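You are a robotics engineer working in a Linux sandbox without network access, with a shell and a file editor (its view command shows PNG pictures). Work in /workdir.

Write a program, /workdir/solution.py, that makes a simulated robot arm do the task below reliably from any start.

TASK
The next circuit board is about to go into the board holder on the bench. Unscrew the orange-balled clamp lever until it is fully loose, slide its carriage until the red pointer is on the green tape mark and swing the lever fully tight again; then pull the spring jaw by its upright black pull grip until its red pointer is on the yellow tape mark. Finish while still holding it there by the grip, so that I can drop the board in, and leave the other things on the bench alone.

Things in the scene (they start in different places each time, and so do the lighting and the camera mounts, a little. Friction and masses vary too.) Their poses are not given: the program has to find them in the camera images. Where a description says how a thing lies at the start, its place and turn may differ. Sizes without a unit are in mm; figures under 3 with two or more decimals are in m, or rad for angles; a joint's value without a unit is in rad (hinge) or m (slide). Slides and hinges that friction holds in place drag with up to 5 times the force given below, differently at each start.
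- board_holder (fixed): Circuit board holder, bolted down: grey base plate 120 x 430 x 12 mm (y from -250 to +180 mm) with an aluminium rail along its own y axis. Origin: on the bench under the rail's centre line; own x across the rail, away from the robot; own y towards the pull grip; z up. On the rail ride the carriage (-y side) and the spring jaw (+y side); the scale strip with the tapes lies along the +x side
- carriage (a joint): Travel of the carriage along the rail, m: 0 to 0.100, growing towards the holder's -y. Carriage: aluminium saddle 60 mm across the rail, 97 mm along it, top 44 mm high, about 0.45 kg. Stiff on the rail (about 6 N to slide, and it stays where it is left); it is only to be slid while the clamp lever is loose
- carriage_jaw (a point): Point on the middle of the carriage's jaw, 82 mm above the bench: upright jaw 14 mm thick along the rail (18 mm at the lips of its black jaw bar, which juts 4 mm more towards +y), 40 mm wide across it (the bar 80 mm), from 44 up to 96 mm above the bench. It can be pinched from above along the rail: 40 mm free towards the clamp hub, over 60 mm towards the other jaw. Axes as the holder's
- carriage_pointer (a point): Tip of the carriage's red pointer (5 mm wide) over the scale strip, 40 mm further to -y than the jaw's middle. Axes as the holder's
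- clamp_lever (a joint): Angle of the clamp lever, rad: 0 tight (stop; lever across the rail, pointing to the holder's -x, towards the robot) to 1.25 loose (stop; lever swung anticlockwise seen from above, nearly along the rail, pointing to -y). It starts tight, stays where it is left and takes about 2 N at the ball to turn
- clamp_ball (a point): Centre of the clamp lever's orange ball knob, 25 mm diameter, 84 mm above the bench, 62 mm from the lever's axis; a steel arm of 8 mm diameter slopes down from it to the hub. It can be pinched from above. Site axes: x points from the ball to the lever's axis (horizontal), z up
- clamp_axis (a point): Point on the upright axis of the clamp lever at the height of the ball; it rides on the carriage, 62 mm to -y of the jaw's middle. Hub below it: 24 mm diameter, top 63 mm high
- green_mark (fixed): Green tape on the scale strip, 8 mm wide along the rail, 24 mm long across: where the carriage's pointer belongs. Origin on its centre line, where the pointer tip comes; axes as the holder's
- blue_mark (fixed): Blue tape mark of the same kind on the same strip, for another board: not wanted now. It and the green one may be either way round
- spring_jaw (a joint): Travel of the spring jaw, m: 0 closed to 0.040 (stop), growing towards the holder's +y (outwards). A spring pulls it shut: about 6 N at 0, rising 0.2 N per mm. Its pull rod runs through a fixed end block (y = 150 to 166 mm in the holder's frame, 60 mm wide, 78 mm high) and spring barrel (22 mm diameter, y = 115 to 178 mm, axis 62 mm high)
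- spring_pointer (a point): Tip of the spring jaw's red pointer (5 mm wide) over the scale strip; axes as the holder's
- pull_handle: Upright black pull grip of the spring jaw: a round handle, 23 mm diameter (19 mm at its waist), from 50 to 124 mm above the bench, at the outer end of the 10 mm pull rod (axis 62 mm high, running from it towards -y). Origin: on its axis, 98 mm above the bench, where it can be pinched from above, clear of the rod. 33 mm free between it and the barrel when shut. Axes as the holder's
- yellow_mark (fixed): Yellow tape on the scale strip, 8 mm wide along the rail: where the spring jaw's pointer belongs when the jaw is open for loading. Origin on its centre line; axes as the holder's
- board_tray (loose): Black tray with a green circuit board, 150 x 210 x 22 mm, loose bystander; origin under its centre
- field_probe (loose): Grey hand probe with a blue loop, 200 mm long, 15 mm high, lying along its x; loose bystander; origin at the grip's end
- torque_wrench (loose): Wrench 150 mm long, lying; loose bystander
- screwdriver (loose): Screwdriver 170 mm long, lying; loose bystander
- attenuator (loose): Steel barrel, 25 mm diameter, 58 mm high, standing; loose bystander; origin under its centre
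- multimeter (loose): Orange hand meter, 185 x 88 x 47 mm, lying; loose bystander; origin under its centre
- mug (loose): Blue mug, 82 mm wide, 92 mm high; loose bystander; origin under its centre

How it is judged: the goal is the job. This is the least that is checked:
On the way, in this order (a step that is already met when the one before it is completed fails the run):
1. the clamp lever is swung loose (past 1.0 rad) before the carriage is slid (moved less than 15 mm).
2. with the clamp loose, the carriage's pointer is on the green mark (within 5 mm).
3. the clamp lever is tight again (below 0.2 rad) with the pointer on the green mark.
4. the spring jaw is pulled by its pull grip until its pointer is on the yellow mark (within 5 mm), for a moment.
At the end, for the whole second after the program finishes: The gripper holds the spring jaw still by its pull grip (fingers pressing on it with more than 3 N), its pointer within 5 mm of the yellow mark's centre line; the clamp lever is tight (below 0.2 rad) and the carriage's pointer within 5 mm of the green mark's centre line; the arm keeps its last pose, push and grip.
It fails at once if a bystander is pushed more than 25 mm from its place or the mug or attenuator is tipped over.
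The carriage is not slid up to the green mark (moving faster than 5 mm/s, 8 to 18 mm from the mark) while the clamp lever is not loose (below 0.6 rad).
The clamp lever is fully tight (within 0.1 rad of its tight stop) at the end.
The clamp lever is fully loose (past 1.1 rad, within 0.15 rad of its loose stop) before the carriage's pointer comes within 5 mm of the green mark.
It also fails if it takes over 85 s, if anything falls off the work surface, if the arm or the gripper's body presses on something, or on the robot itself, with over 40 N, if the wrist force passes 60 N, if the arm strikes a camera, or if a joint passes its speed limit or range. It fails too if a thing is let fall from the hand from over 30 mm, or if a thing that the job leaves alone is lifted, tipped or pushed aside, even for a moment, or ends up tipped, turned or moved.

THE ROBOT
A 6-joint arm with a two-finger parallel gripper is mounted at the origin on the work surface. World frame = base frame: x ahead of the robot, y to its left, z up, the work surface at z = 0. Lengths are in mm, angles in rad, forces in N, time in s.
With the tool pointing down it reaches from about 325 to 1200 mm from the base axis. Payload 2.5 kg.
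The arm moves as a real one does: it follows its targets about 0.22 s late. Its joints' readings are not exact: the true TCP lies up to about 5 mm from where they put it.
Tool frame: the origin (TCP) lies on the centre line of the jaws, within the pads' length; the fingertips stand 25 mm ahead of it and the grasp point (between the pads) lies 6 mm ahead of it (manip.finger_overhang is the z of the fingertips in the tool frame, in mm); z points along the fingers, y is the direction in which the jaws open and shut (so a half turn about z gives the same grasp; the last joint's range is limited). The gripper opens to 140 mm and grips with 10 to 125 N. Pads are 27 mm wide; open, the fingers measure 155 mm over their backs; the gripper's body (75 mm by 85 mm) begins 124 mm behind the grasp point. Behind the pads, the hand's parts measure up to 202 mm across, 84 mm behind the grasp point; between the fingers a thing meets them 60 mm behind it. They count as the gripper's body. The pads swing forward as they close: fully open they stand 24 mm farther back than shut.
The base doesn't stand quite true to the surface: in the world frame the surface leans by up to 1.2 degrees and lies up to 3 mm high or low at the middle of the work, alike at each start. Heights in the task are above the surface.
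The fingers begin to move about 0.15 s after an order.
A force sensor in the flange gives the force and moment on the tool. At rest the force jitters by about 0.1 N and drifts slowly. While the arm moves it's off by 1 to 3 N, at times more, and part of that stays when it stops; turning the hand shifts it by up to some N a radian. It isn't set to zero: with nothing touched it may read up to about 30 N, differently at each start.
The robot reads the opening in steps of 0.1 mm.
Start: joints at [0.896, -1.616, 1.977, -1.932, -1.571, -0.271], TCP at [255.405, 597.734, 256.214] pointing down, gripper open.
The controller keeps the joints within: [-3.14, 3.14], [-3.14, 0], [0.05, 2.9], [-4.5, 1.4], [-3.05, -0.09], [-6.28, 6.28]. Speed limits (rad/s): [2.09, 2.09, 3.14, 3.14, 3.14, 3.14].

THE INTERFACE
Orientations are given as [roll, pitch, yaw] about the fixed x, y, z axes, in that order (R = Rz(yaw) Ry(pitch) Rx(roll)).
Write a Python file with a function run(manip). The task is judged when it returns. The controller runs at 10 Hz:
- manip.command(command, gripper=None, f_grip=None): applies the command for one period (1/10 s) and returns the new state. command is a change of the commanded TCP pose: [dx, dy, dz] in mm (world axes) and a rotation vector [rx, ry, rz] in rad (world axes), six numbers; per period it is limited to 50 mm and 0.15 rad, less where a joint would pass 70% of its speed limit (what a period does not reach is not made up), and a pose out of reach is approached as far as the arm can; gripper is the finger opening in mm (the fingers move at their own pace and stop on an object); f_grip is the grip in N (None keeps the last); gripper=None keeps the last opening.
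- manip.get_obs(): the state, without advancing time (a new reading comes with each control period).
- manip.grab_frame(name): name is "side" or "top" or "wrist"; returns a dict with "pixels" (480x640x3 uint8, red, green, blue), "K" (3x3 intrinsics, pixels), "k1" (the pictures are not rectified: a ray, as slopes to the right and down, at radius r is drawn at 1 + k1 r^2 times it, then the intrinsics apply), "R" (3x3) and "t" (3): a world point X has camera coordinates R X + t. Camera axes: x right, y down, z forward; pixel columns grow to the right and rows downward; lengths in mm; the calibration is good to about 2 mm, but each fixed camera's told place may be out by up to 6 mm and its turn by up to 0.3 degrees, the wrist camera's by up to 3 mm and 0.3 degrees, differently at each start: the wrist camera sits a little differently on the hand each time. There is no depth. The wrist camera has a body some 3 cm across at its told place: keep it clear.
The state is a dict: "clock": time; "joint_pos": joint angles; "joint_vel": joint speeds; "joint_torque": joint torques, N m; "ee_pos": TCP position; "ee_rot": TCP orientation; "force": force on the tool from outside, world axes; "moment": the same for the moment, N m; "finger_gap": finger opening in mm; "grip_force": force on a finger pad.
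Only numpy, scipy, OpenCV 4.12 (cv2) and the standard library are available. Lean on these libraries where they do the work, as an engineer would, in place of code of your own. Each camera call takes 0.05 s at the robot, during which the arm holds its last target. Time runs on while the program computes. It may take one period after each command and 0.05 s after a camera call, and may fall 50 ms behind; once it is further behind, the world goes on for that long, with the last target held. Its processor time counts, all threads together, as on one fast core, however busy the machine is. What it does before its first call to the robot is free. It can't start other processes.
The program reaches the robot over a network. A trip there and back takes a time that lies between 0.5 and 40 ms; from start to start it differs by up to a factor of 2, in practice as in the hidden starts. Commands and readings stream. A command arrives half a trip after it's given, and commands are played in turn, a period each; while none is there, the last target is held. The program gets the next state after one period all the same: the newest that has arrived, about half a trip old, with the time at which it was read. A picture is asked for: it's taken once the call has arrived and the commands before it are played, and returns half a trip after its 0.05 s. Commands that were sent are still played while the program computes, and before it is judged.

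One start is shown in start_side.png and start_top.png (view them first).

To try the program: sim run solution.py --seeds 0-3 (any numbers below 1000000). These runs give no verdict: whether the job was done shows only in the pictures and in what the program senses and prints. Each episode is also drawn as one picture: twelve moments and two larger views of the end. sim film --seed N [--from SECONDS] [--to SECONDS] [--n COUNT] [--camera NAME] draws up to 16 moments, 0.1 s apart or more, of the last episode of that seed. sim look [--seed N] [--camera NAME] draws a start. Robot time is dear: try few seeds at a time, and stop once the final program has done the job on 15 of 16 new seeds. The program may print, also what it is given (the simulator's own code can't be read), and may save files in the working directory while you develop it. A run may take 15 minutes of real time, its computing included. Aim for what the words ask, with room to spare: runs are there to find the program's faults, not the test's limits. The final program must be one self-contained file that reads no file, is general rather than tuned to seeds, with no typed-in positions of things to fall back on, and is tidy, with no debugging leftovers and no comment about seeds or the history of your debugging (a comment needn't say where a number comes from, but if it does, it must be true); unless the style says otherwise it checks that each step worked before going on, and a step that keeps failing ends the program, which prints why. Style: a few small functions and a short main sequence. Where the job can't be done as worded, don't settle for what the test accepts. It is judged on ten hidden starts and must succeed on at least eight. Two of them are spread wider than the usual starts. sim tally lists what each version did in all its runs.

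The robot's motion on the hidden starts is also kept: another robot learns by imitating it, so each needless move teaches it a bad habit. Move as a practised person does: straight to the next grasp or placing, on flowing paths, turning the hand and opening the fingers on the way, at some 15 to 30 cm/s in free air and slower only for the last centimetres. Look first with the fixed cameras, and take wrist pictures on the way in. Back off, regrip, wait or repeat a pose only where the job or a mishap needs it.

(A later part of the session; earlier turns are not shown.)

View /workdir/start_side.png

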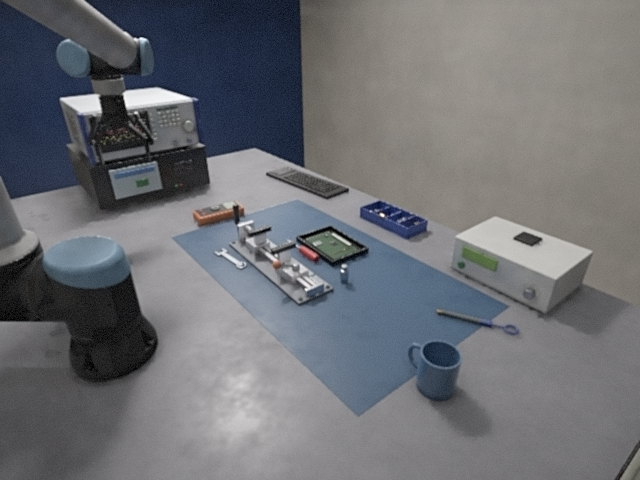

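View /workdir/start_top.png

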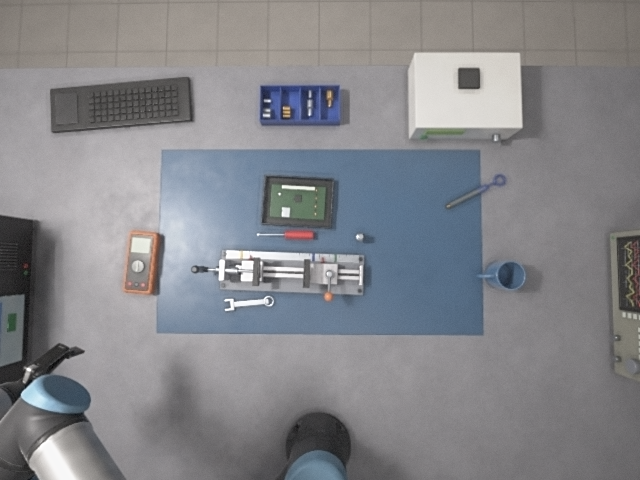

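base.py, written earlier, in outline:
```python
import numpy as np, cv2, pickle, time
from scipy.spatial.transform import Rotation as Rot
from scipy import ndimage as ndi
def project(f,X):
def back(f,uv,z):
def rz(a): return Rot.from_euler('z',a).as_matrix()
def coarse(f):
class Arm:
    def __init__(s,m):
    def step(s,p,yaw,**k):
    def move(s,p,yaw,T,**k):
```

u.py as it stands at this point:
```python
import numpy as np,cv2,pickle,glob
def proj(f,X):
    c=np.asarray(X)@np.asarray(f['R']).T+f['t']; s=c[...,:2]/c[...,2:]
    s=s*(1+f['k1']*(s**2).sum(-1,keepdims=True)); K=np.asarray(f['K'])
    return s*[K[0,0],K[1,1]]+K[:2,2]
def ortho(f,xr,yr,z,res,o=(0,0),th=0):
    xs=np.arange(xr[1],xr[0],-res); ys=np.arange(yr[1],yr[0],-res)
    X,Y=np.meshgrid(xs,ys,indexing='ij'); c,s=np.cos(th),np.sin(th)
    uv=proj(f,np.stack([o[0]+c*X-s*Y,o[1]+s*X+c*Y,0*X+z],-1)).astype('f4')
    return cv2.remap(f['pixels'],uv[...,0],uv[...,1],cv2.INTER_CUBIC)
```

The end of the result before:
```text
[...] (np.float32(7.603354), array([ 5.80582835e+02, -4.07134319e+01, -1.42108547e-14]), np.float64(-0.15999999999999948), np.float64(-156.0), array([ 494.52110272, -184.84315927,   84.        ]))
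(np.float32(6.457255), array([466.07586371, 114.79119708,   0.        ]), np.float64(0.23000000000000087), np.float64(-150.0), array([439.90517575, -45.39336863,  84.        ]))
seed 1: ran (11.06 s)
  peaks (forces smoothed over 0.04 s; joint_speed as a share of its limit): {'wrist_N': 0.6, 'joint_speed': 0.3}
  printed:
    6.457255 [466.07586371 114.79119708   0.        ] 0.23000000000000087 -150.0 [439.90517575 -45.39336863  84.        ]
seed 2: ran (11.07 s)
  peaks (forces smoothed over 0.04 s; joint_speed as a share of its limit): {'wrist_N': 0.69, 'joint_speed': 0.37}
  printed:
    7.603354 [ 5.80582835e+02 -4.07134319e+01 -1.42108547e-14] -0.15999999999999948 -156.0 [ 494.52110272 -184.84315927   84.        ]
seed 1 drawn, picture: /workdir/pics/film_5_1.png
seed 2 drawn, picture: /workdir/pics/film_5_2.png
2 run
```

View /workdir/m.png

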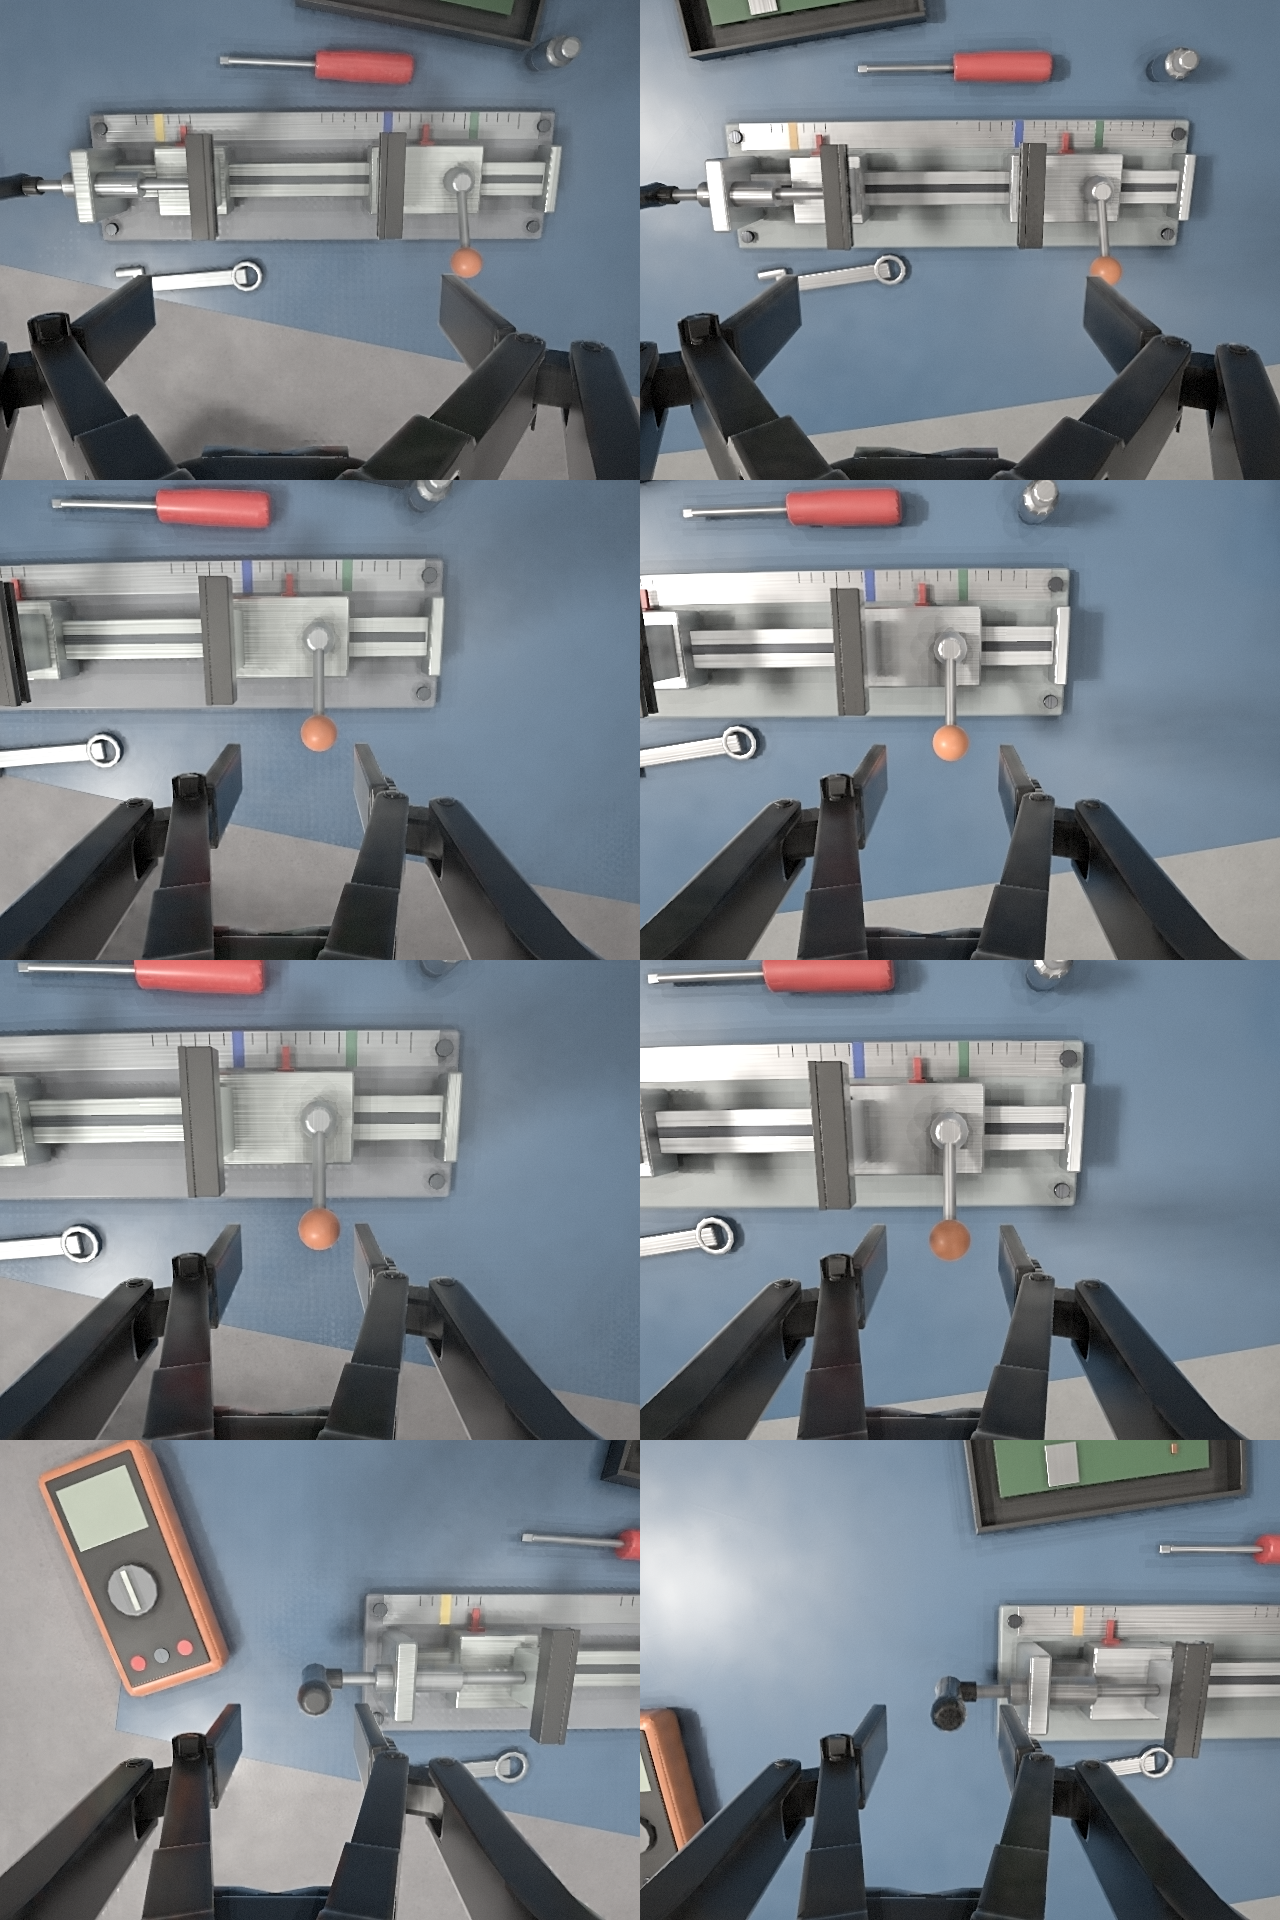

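```bash
cd /workdir; python3 -c "
from base import *
import glob
L=[]
for p in sorted(glob.glob('d/p1_*')):
    f,o,th,yb,F,log=pickle.load(open(p,'rb'))
    I=[x[0]['pixels'] for x in F]
    c=lambda im,x,y:cv2.resize(im[y:y+90,x:x+160],None,fx=5,fy=5,interpolation=cv2.INTER_CUBIC)
    L.append(np.vstack([c(I[2],215,55),c(I[3],400,140),c(I[2],215,240),c(I[3],240,205)]))
    for x in F:
        f=x[0];print(project(f,np.array([[13.5,30,22],[13.5,-30,22]])@Rot.from_euler('xyz',x[1]['ee_rot']).as_matrix().T+x[1]['ee_pos']).round(1).tolist(),x[1]['finger_gap'])
cv2.imwrite('m.png',np.hstack(L)[...,::-1])
for p,y,o in log[:62]: print(round(o['clock'],2),p.round(1),o['ee_pos'].round(1),o['force'].round(1),o['finger_gap'])
"
```

View /workdir/m.png

```text
[[358.1, 260.6], [245.4, 260.7]] 139.986
[[358.1, 260.6], [245.4, 260.7]] 59.976
[[358.1, 260.6], [245.4, 260.6]] 59.976
[[358.1, 260.6], [245.4, 260.6]] 59.976
[[358.1, 260.6], [245.4, 260.7]] 139.986
[[358.0, 260.6], [245.4, 260.7]] 59.976
[[358.1, 260.6], [245.4, 260.7]] 59.976
[[358.1, 260.6], [245.4, 260.7]] 59.976
0.15 [256.3 595.6 256.1] [255.5 597.6 256.2] [ -0.8  -4.5 -18.8] 139.986
0.25 [259.  589.3 255.8] [255.9 596.6 256.2] [ -0.3  -4.9 -18.4] 139.986
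0.35 [263.3 579.2 255.2] [257.4 593.2 256. ] [ -1.3  -4.5 -19.1] 139.986
0.45 [269.  565.6 254.5] [260.1 586.8 255.6] [ -0.5  -4.4 -19.5] 139.986
0.55 [276.2 548.7 253.5] [264.4 576.9 255.1] [ -0.6  -3.5 -18.1] 139.986
0.65 [284.6 528.9 252.5] [270.2 563.7 254.5] [ -1.9  -2.9 -18.6] 139.986
0.75 [294.1 506.5 251.2] [277.4 547.2 253.7] [ -0.4  -4.9 -19.3] 139.986
0.85 [304.7 481.7 249.9] [285.8 527.9 252.7] [ -0.9  -4.3 -18.5] 139.986
0.95 [316.1 454.8 248.4] [295.4 505.9 251.6] [ -1.1  -4.3 -18.3] 139.986
1.05 [328.2 426.2 246.8] [306.  481.5 250.3] [ -0.7  -5.3 -18.4] 139.986
1.15 [341.  396.1 245.2] [317.5 455.  248.9] [ -1.3  -5.6 -16.8] 139.986
1.25 [354.3 364.8 243.5] [329.7 426.8 247.3] [ -1.1  -5.5 -19.8] 139.986
1.35 [367.9 332.7 241.7] [342.6 397.1 245.7] [ -2.8  -5.3 -20.8] 139.986
1.45 [381.8 299.9 239.9] [355.9 366.3 244. ] [ -0.8  -4.4 -21. ] 139.986
1.55 [395.9 266.9 238.1] [369.5 334.5 242.2] [ -0.6  -4.3 -20.3] 139.986
1.65 [409.9 233.9 236.3] [383.4 302.2 240.3] [ -1.6  -4.9 -19. ] 139.986
1.75 [423.8 201.1 234.5] [397.3 269.6 238.5] [ -1.4  -6.7 -19.5] 139.986
1.85 [437.4 169.  232.7] [411.2 237.  236.6] [ -0.9  -5.  -19.7] 139.986
1.95 [450.7 137.7 231. ] [424.9 204.7 234.8] [ -3.8  -5.1 -19. ] 139.986
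2.05 [463.5 107.6 229.4] [438.4 172.9 233. ] [ -1.   -6.6 -18.5] 139.986
2.15 [475.6  79.  227.8] [451.4 141.9 231.3] [ -2.   -5.8 -19.3] 139.986
2.25 [487.   52.1 226.4] [463.9 112.1 229.7] [ -3.1  -6.5 -18.4] 139.986
2.35 [497.6  27.3 225. ] [475.8  83.6 228.1] [ -1.5  -4.5 -18.6] 139.986
2.45 [507.1   4.9 223.8] [487.   56.8 226.7] [ -2.5  -5.8 -19.2] 139.986
2.55 [515.5 -14.9 222.7] [497.2  32.  225.4] [ -3.1  -6.2 -17.8] 139.986
2.65 [522.7 -31.8 221.8] [506.5   9.5 224.1] [ -1.9  -5.2 -19.7] 139.986
2.75 [528.4 -45.4 221. ] [514.6 -10.4 223. ] [ -2.   -4.5 -20.3] 139.986
2.85 [532.7 -55.5 220.5] [521.6 -27.4 222.1] [ -2.9  -5.2 -19.2] 139.986
2.95 [535.4 -61.8 220.1] [527.2 -41.1 221.3] [ -2.2  -6.4 -18.6] 139.986
3.05 [536.3 -64.  220. ] [531.3 -51.3 220.7] [ -1.9  -7.2 -18.5] 139.986
3.15 [536.3 -64.  220. ] [533.9 -57.8 220.4] [ -1.2  -6.1 -18.3] 139.986
3.25 [536.3 -64.  220. ] [535.3 -61.2 220.2] [ -2.2  -6.  -18.6] 139.986
3.35 [536.3 -64.  220. ] [535.9 -62.8 220.1] [ -1.6  -6.  -18.3] 139.986
3.45 [536.3 -64.  220. ] [536.1 -63.5 220. ] [ -2.1  -5.5 -18.7] 139.986
3.55 [536.3 -64.  220. ] [536.2 -63.8 220. ] [ -1.7  -5.7 -18.5] 139.986
3.71 [535.5 -66.3 219. ] [536.3 -64.1 220. ] [ -1.9  -5.4 -18.2] 139.986
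3.81 [533.2 -72.9 216.3] [535.9 -65.2 219.5] [ -2.1  -4.5 -18.3] 130.158
3.91 [529.8 -82.8 212.2] [534.7 -68.8 218.1] [ -1.8  -4.2 -17.9] 105.21
4.01 [525.5 -95.3 207. ] [532.5 -75.3 215.4] [ -0.7  -4.2 -19.2] 80.136
4.11 [ 520.6 -109.4  201.2] [529.4 -84.7 211.6] [ -2.1  -5.2 -18.3] 60.354
4.21 [ 515.4 -124.4  195. ] [525.5 -96.4 206.7] [ -2.4  -4.2 -18.2] 59.976
4.31 [ 510.2 -139.4  188.8] [ 520.9 -109.7  201.2] [ -1.4  -5.3 -18.6] 59.976
4.41 [ 505.4 -153.5  183. ] [ 516.1 -123.9  195.3] [ -3.1  -5.4 -18.9] 59.976
4.51 [ 501.1 -166.   177.8] [ 511.2 -138.2  189.4] [ -3.9  -4.8 -17.4] 59.976
4.61 [ 497.6 -175.9  173.7] [ 506.5 -151.6  183.8] [ -1.7  -7.  -17.9] 59.976
4.71 [ 495.3 -182.5  171. ] [ 502.3 -163.4  178.9] [ -1.8  -6.9 -17.8] 59.976
4.81 [ 494.5 -184.8  170. ] [ 499.  -172.7  175. ] [ -1.3  -5.  -19.5] 59.976
4.91 [ 494.5 -184.8  170. ] [ 496.7 -178.9  172.4] [ -2.2  -6.4 -19.4] 59.976
5.01 [ 494.5 -184.8  170. ] [ 495.5 -182.2  171.1] [ -2.   -5.9 -19.6] 59.976
5.11 [ 494.5 -184.8  170. ] [ 494.9 -183.7  170.4] [ -1.8  -6.  -19.3] 59.976
5.21 [ 494.5 -184.8  170. ] [ 494.7 -184.4  170.2] [ -2.1  -5.7 -18.7] 59.976
5.31 [ 494.5 -184.8  170. ] [ 494.6 -184.6  170.1] [ -2.1  -5.2 -18.8] 59.976
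5.46 [ 494.5 -184.8  168.3] [ 494.6 -184.8  169.9] [ -2.1  -5.3 -18.5] 59.976
5.56 [ 494.5 -184.8  163.8] [ 494.6 -184.9  169.2] [ -2.7  -5.1 -17.9] 59.976
5.66 [ 494.5 -184.8  157.3] [ 494.6 -184.9  166.7] [ -2.3  -5.6 -18.5] 59.976
5.76 [ 494.5 -184.8  150. ] [ 494.6 -184.9  162.5] [ -1.6  -6.3 -17.7] 59.976
5.86 [ 494.5 -184.8  142.7] [ 494.6 -184.9  156.7] [ -2.5  -6.9 -18.2] 59.976
5.96 [ 494.5 -184.8  136.2] [ 494.6 -184.9  150. ] [ -2.9  -5.1 -18.9] 59.976
6.06 [ 494.5 -184.8  131.7] [ 494.6 -184.9  143.5] [ -2.6  -5.9 -17.8] 59.976
6.16 [ 494.5 -184.8  130. ] [ 494.5 -184.9  137.8] [ -1.9  -5.4 -18.7] 59.976
6.26 [ 494.5 -184.8  130. ] [ 494.5 -184.8  133.8] [ -1.7  -6.7 -18.7] 59.976
6.36 [ 494.5 -184.8  130. ] [ 494.5 -184.8  131.7] [ -2.1  -5.8 -19.1] 59.976
```

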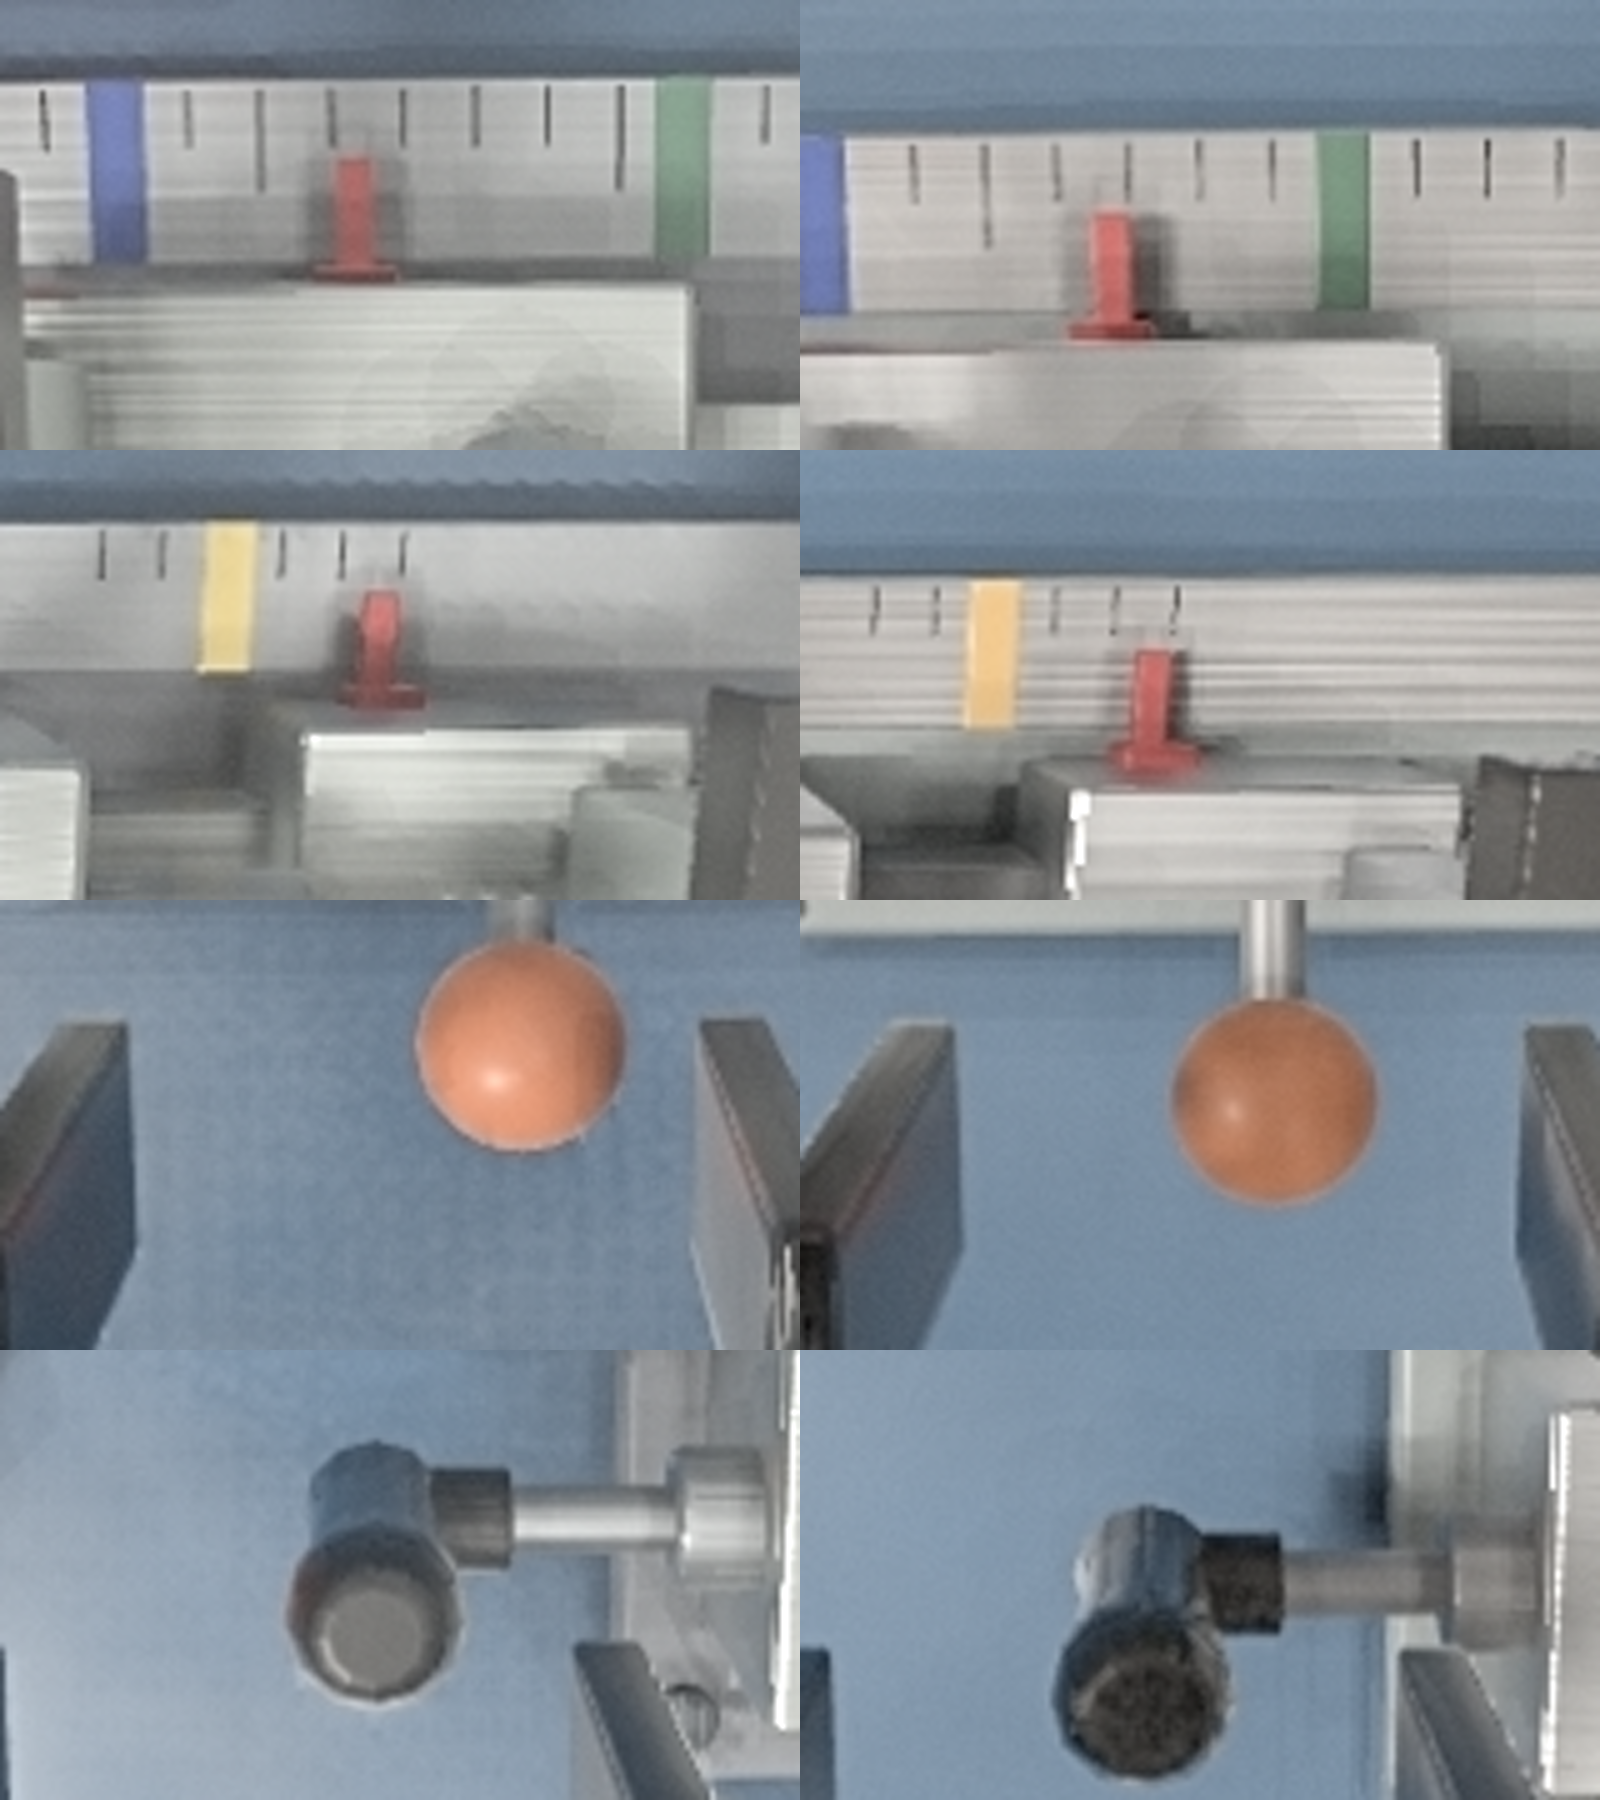

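```bash
cd /workdir; cat > t.py <<'E'
from base import *
import glob
from u import ortho
def ray(f,uv):
    c=-np.asarray(f['R']).T@f['t']; d=back(f,uv,0)-c; return c,d/np.linalg.norm(d)
def tri(R):
    A=sum(np.eye(3)-np.outer(d,d) for c,d in R); b=sum((np.eye(3)-np.outer(d,d))@c for c,d in R); X=np.linalg.solve(A,b)
    return X,[round(np.linalg.norm(np.cross(X-c,d)),2) for c,d in R]
def blob(f,X,kind,r=22,tip=False):
    u,v=project(f,X).astype(int); 
    if not(r<u<640-r and r<v<480-r): return None
    w=f['pixels'][v-r:v+r,u-r:u+r].astype('f4'); R,G,B=w.transpose(2,0,1)
    s={'r':R-G,'g':G-(R+B)/2,'y':(R+G)/2-B,'o':R-B,'k':np.percentile(G,60)-G}[kind]
    m=(s>s.max()*(.2 if kind=='o' else .5)).astype('u1'); n,l,st,ce=cv2.connectedComponentsWithStats(m); k=1+st[1:,4].argmax()
    ys,xs=np.nonzero(l==k)
    if tip: q=ys<ys.min()+5; return np.array([xs[q].mean()+u-r,ys.min()-.5+v-r])
    return ce[k]+[u-r,v-r]
for p in sorted(glob.glob('d/p1_*')):
    f,o,th,yb,F,log=pickle.load(open(p,'rb')); F=[x[0] for x in F]
    W=lambda *p:o+rz(th)@np.array(p,float)
    for name,X,k,fr,tip,r in [('ball',W(-62,yb,84),'o',(0,1,2),0,40),('sp',W(45,85,16),'r',(0,3),1,18),('yel',W(48,113,14),'y',(0,3),0,22),('cp',W(45,yb+22,16),'r',(0,1,2),1,18),('gr',W(48,yb-18,14),'g',(0,1,2),0,30),('b1',W(48,168,14),'k',(0,3),0,11),('b2',W(48,-238,14),'k',(0,1,2),0,13),('b3',W(-48,-238,14),'k',(0,1,2),0,13)]:
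        U=[blob(F[i],X,k,r,tip) for i in fr]
        Y,e=tri([ray(F[i],u) for i,u in zip(fr,U)]); print(name,(rz(-th)@(Y-o)).round(1),e)
    uv=[(240+377/5,205+(1625-1350)/5),(240+345/5,205+(1705-1350)/5)][int(o[0]>500)]
    print('handle top',(rz(-th)@(back(F[3],uv,124)-o)).round(1))
E
python3 t.py; mkdir -p L; for s in $(seq 10 39); do p=$(sim look --seed $s --camera top | cut -d' ' -f2); mv $p L/top_$s.png; done; for s in $(seq 10 21); do p=$(sim look --seed $s --camera wrist | cut -d' ' -f2); mv $p L/wr_$s.png; done; sim tally
```

```text
ball [ -58.8 -159.4   86. ] [np.float64(1.02), np.float64(0.62), np.float64(0.4)]
sp [54.1 81.9 17.8] [np.float64(1.73), np.float64(1.73)]
yel [ 53.3 105.7  12.6] [np.float64(1.75), np.float64(1.75)]
cp [  52.5 -137.4   19.1] [np.float64(1.52), np.float64(0.68), np.float64(0.84)]
gr [  52.8 -182.8   14.6] [np.float64(1.55), np.float64(0.76), np.float64(0.79)]
b1 [ 45.6 174.8   6.5] [np.float64(2.69), np.float64(2.69)]
b2 [  51.3 -245.3   14. ] [np.float64(2.26), np.float64(0.75), np.float64(1.55)]
b3 [ -39.5 -243.3   16.4] [np.float64(0.83), np.float64(0.27), np.float64(0.64)]
handle top [  6.2 214.4 124. ]
ball [ -65.1 -159.8   86.8] [np.float64(1.48), np.float64(0.83), np.float64(0.65)]
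sp [45.6 86.  18.5] [np.float64(1.28), np.float64(1.28)]
yel [ 44.6 111.4  14. ] [np.float64(1.28), np.float64(1.28)]
cp [  45.3 -137.3   20.2] [np.float64(0.66), np.float64(0.33), np.float64(0.41)]
gr [  45.2 -169.5   15.2] [np.float64(0.96), np.float64(0.38), np.float64(0.6)]
b1 [ 44.3 163.9   8.1] [np.float64(0.48), np.float64(0.48)]
b2 [  44.8 -241.5   18.5] [np.float64(1.01), np.float64(0.67), np.float64(0.53)]
b3 [ -47.2 -241.5   11.4] [np.float64(0.1), np.float64(0.65), np.float64(0.73)]
handle top [ -3.8 218.2 124. ]
version 1, p0.py: 3 runs, on seeds 1-3; peak wrist force 0 N, highest fall 0 mm, largest shift of a thing to be left alone 0 mm
version 2, p1.py: 2 runs, on seeds 1-2; peak wrist force 1 N, highest fall 0 mm, largest shift of a thing to be left alone 0 mm
The program as it stands hasn't run.
```

```bash
cd /workdir; python3 -c "
import cv2,numpy as np
L=[]
for s in range(10,22):
    im=cv2.imread(f'L/wr_{s}.png'); L.append(cv2.resize(np.hstack([im[260:300,125:170],im[260:300,430:475]]),None,fx=6,fy=6,interpolation=cv2.INTER_NEAREST))
cv2.imwrite('m.png',np.vstack([np.hstack(L[i:i+3]) for i in range(0,12,3)]))
L=[cv2.imread(f'L/top_{s}.png')[130:370,130:530] for s in range(10,40)]
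cv2.imwrite('m2.png',np.vstack([np.hstack(L[i:i+5]) for i in range(0,30,5)]))
"
```

View /workdir/m.png

View /workdir/m2.png

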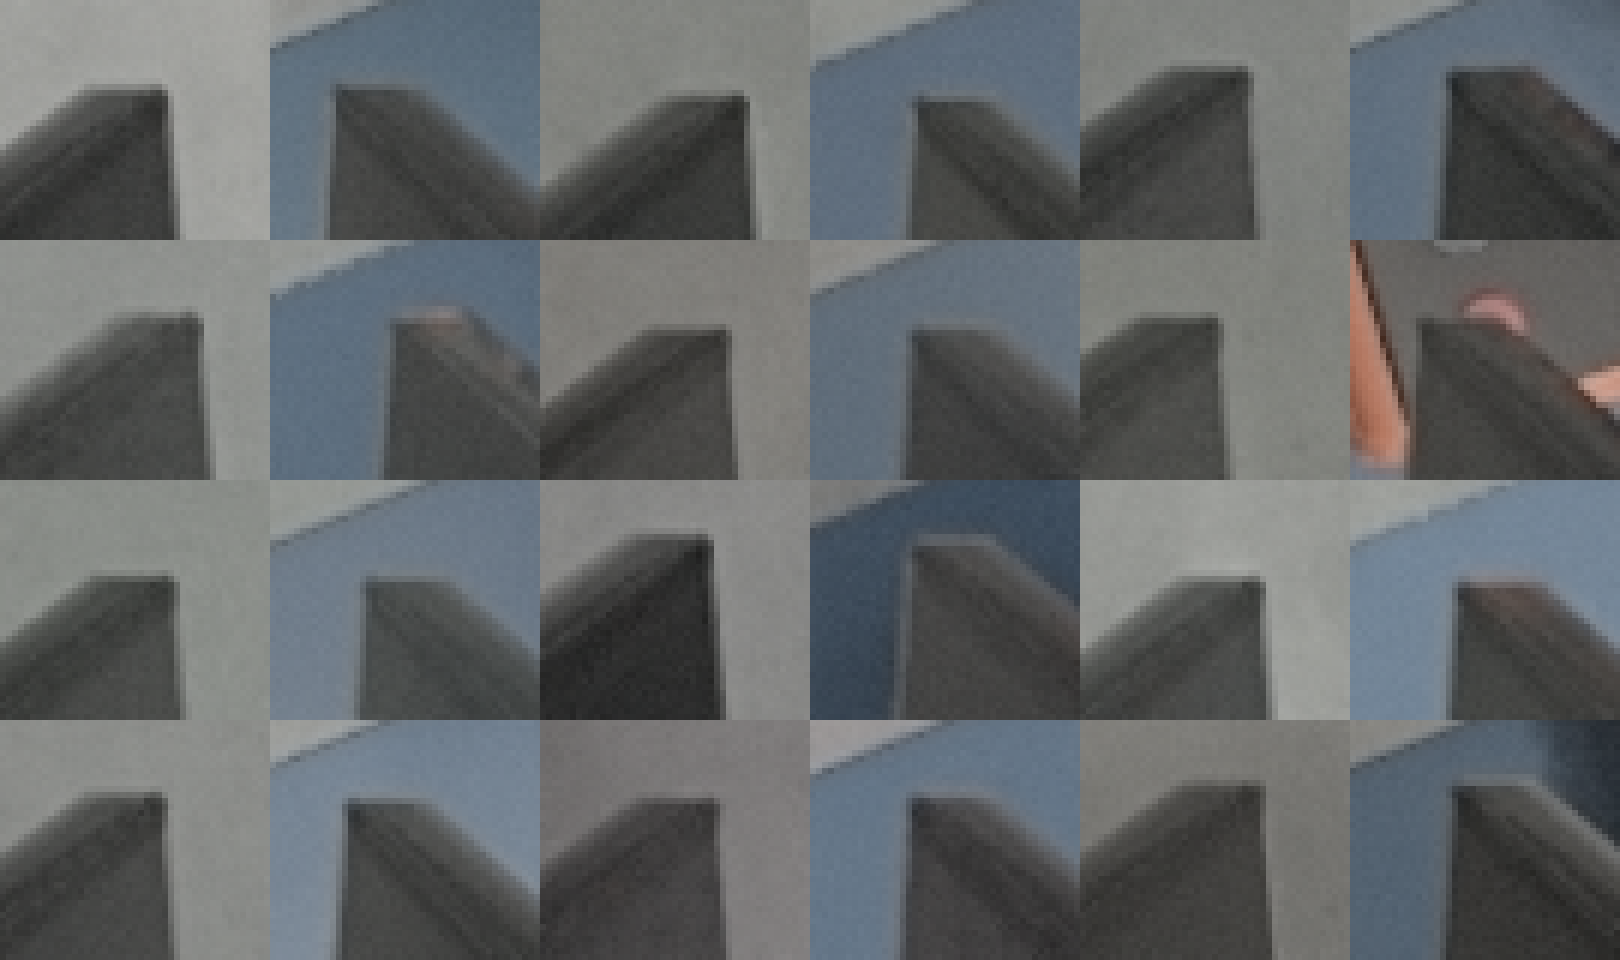

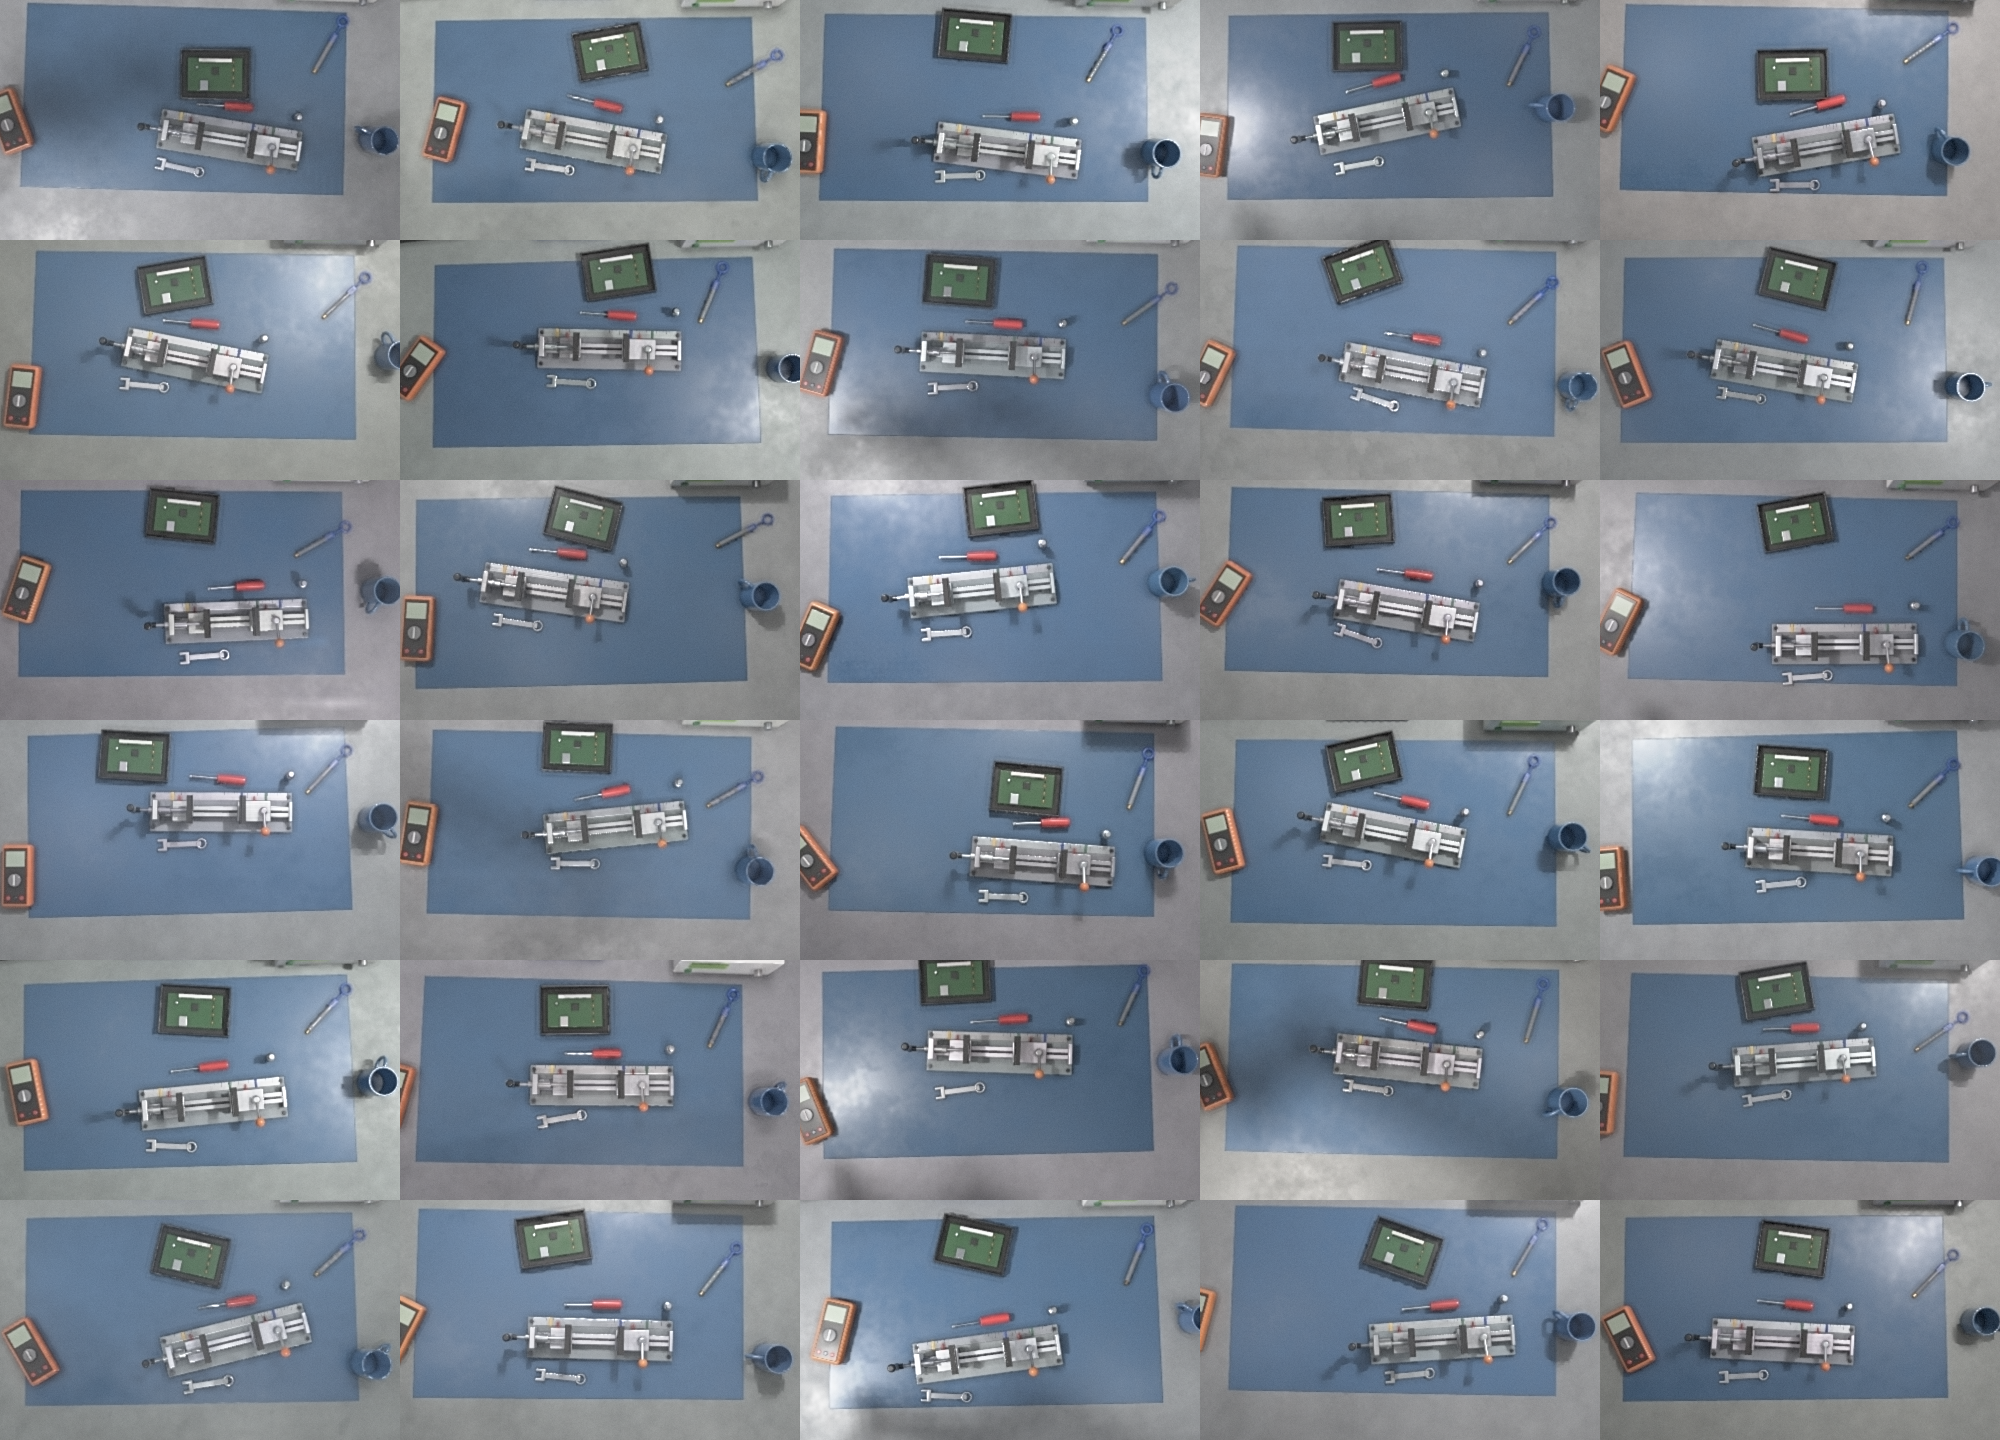

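```bash
cd /workdir; cat > vis.py <<'E'
"""Set the board holder's carriage to the green mark, then hold its spring jaw open at the yellow one.

Lengths are in mm, angles in rad, forces in N.
"""
import cv2
import numpy as np
from scipy import ndimage, optimize
from scipy.spatial.transform import Rotation

# The holder's build, in its own frame.
PLATE_X, PLATE_Y, PLATE_Z = 60.0, (-250.0, 180.0), 12.0
STRIP_X, STRIP_Z, POINTER_Z = 48.0, 13.5, 18.5
LEVER, LOOSE = 62.0, 1.25
BALL_RADIUS, BALL_Z = 12.5, 84.0
AXIS_TO_POINTER = 22.0
POINTER_TO_GRIP, GRIP_Z = 132.0, 98.0

# The hand.
PAD_HALF_WIDTH, PAD_THICKNESS = 13.5, 7.0
OPENING, FINGERTIP_Z, GRASP_Z = 50.0, 23.0, 6.0


class Failure(Exception):
    """A step did not work; the text says why."""


def turn(angle):
    return Rotation.from_euler("z", angle).as_matrix()


class Holder:
    """Where the holder stands: converts between its frame and the world."""

    def __init__(self, origin, yaw):
        self.origin, self.yaw = np.array([origin[0], origin[1], 0.0]), yaw

    def world(self, points):
        return self.origin + np.asarray(points, float) @ turn(self.yaw).T

    def local(self, points):
        return (points - self.origin) @ turn(self.yaw)


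# ---------------------------------------------------------------- vision

def project(frame, points):
    cam = np.asarray(points) @ frame["R"].T + frame["t"]
    slope = cam[..., :2] / cam[..., 2:]
    slope = slope * (1 + frame["k1"] * (slope ** 2).sum(-1, keepdims=True))
    return slope * np.diag(frame["K"])[:2] + frame["K"][:2, 2]


def unproject(frame, pixel, height):
    """The point at the given height that is drawn at the pixel."""
    slope = cv2.undistortPoints(np.reshape(pixel, (1, 1, 2)).astype(float), frame["K"],
                                np.array([frame["k1"], 0, 0, 0]))[0, 0]
    ray, eye = frame["R"].T @ [*slope, 1], -frame["R"].T @ frame["t"]
    return eye + ray * (height - eye[2]) / ray[2]


def sample(image, pixels):
    return ndimage.map_coordinates(image, [pixels[..., 1], pixels[..., 0]], order=1, mode="nearest")


def orange_blobs(frame):
    """Centres of the round orange blobs that have the clamp ball's size."""
    hsv = cv2.cvtColor(frame["pixels"], cv2.COLOR_RGB2HSV)
    mask = cv2.inRange(hsv, (4, 60, 60), (22, 255, 255))
    balls = []
    for contour in cv2.findContours(mask, cv2.RETR_EXTERNAL, cv2.CHAIN_APPROX_NONE)[0]:
        if len(contour) < 12:
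            continue
        pixel, axes, _ = cv2.fitEllipse(cv2.convexHull(contour) if len(contour) > 60 else contour)
        centre = unproject(frame, pixel, BALL_Z)
        depth = (frame["R"] @ centre + frame["t"])[2]
        size = 2 * BALL_RADIUS * frame["K"][0, 0] / depth
        if np.abs(np.array(axes) + 1 - size).max() < 2 + 0.2 * size:
            balls.append(centre)
    return balls


def plate_contrast(frame, greyness, poses):
    """For each (x, y, yaw): how much greyer it is just inside the plate's outline than just outside."""
    along, across = np.linspace(*PLATE_Y, 22)[1:-1], np.linspace(-PLATE_X, PLATE_X, 8)[1:-1]
    edge = np.array([(s * PLATE_X, y, s, 0) for s in (-1, 1) for y in along]
                    + [(x, y, 0, np.sign(y)) for y in PLATE_Y for x in across])
    poses = np.atleast_2d(poses)
    cos, sin = np.cos(poses[:, 2:]), np.sin(poses[:, 2:])
    sides = []
    for step in (-4, 4):
        x, y = (edge[:, :2] + step * edge[:, 2:]).T
        points = np.stack([poses[:, :1] + cos * x - sin * y, poses[:, 1:2] + sin * x + cos * y,
                           np.full((len(poses), len(x)), PLATE_Z)], -1)
        sides.append(sample(greyness, project(frame, points)))
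    return np.clip(sides[0] - sides[1], -0.25, 0.25).mean(1)


def find_holder(frame):
    """The holder and its ball, from the top camera: fits the plate's outline beside each orange blob."""
    red, _, blue = cv2.split(cv2.GaussianBlur(frame["pixels"].astype(np.float32), (0, 0), 0.8))
    greyness = np.log((red + 10) / (blue + 10))
    yaw, ball_y = (grid.ravel() for grid in np.mgrid[-0.9:0.9:0.03, -215:-100:8.0])
    fits = []
    for ball in orange_blobs(frame):
        poses = np.c_[ball[0] + LEVER * np.cos(yaw) + ball_y * np.sin(yaw),
                      ball[1] + LEVER * np.sin(yaw) - ball_y * np.cos(yaw), yaw]
        scores = plate_contrast(frame, greyness, poses)
        fits.append((scores.max(), poses[scores.argmax()], ball))
    if not fits:
        raise Failure("the top camera does not show the orange ball")
    _, pose, ball = max(fits, key=lambda fit: fit[0])
    simplex = pose + np.vstack([np.zeros(3), np.diag([3, 3, 0.015])])
    fit = optimize.minimize(lambda p: -plate_contrast(frame, greyness, p)[0], pose, method="Nelder-Mead",
                            options={"initial_simplex": simplex, "xatol": 0.1})
    if -fit.fun < 0.06:
        raise Failure("the top camera does not show the holder's plate")
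    return Holder(fit.x[:2], fit.x[2]), ball, -fit.fun
E
cat > t.py <<'E'
from vis import *
import pickle,glob,time
for p in sorted(glob.glob('d/s_*')):
    o,F=pickle.load(open(p,'rb')); f=F['top']; t=time.time();h,b,s=find_holder(f); print(h.origin,h.yaw,h.local(b),s,time.time()-t)
L=[]
for s in range(10,40):
    f=dict(f,pixels=cv2.imread(f'L/top_{s}.png')[...,::-1].copy())
    h,b,sc=find_holder(f); print(s,h.origin.round(),round(h.yaw,3),h.local(b).round(1),round(sc,3),len(orange_blobs(f)))
E
python3 t.py
```

```text
[ 512.09595837 -126.99215537    0.        ] 0.05945962122555283 [ -61.52910421 -151.46818899   84.        ] 0.17936444282531738 0.0356602668762207
[581.00426362 -41.87731819   0.        ] -0.16317107905901293 [ -61.5252023  -154.31377948   84.        ] 0.17959080636501312 0.03654050827026367
[465.25807983 115.65577439   0.        ] 0.22749968295808048 [ -61.91996221 -150.59179328   84.        ] 0.1590658277273178 0.02311110496520996
10 [504. -82.   0.] -0.184 [ -64.  -154.5   84. ] 0.136 4
11 [503.  26.   0.] -0.202 [ -62.1 -150.8   84. ] 0.166 3
12 [472. -16.   0.] -0.146 [ -63.5 -159.8   84. ] 0.18 3
13 [549.  43.   0.] 0.181 [ -64.1 -156.9   84. ] 0.162 3
14 [477. -71.   0.] 0.148 [ -65.1 -153.    84. ] 0.18 2
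Traceback (most recent call last):
  File "/workdir/t.py", line 8, in <module>
    h,b,sc=find_holder(f); print(s,h.origin.round(),round(h.yaw,3),h.local(b).round(1),round(sc,3),len(orange_blobs(f)))
           ~~~~~~~~~~~^^^
  File "/workdir/vis.py", line 104, in find_holder
    for ball in orange_blobs(frame):
                ~~~~~~~~~~~~^^^^^^^
  File "/workdir/vis.py", line 73, in orange_blobs
    pixel, axes, _ = cv2.fitEllipse(cv2.convexHull(contour) if len(contour) > 60 else contour)
                     ~~~~~~~~~~~~~~^^^^^^^^^^^^^^^^^^^^^^^^^^^^^^^^^^^^^^^^^^^^^^^^^^^^^^^^^^^
cv2.error: OpenCV(4.12.0) /io/opencv/modules/imgproc/src/shapedescr.cpp:361: error: (-201:Incorrect size of input array) There should be at least 5 points to fit the ellipse in function 'fitEllipseNoDirect'
```

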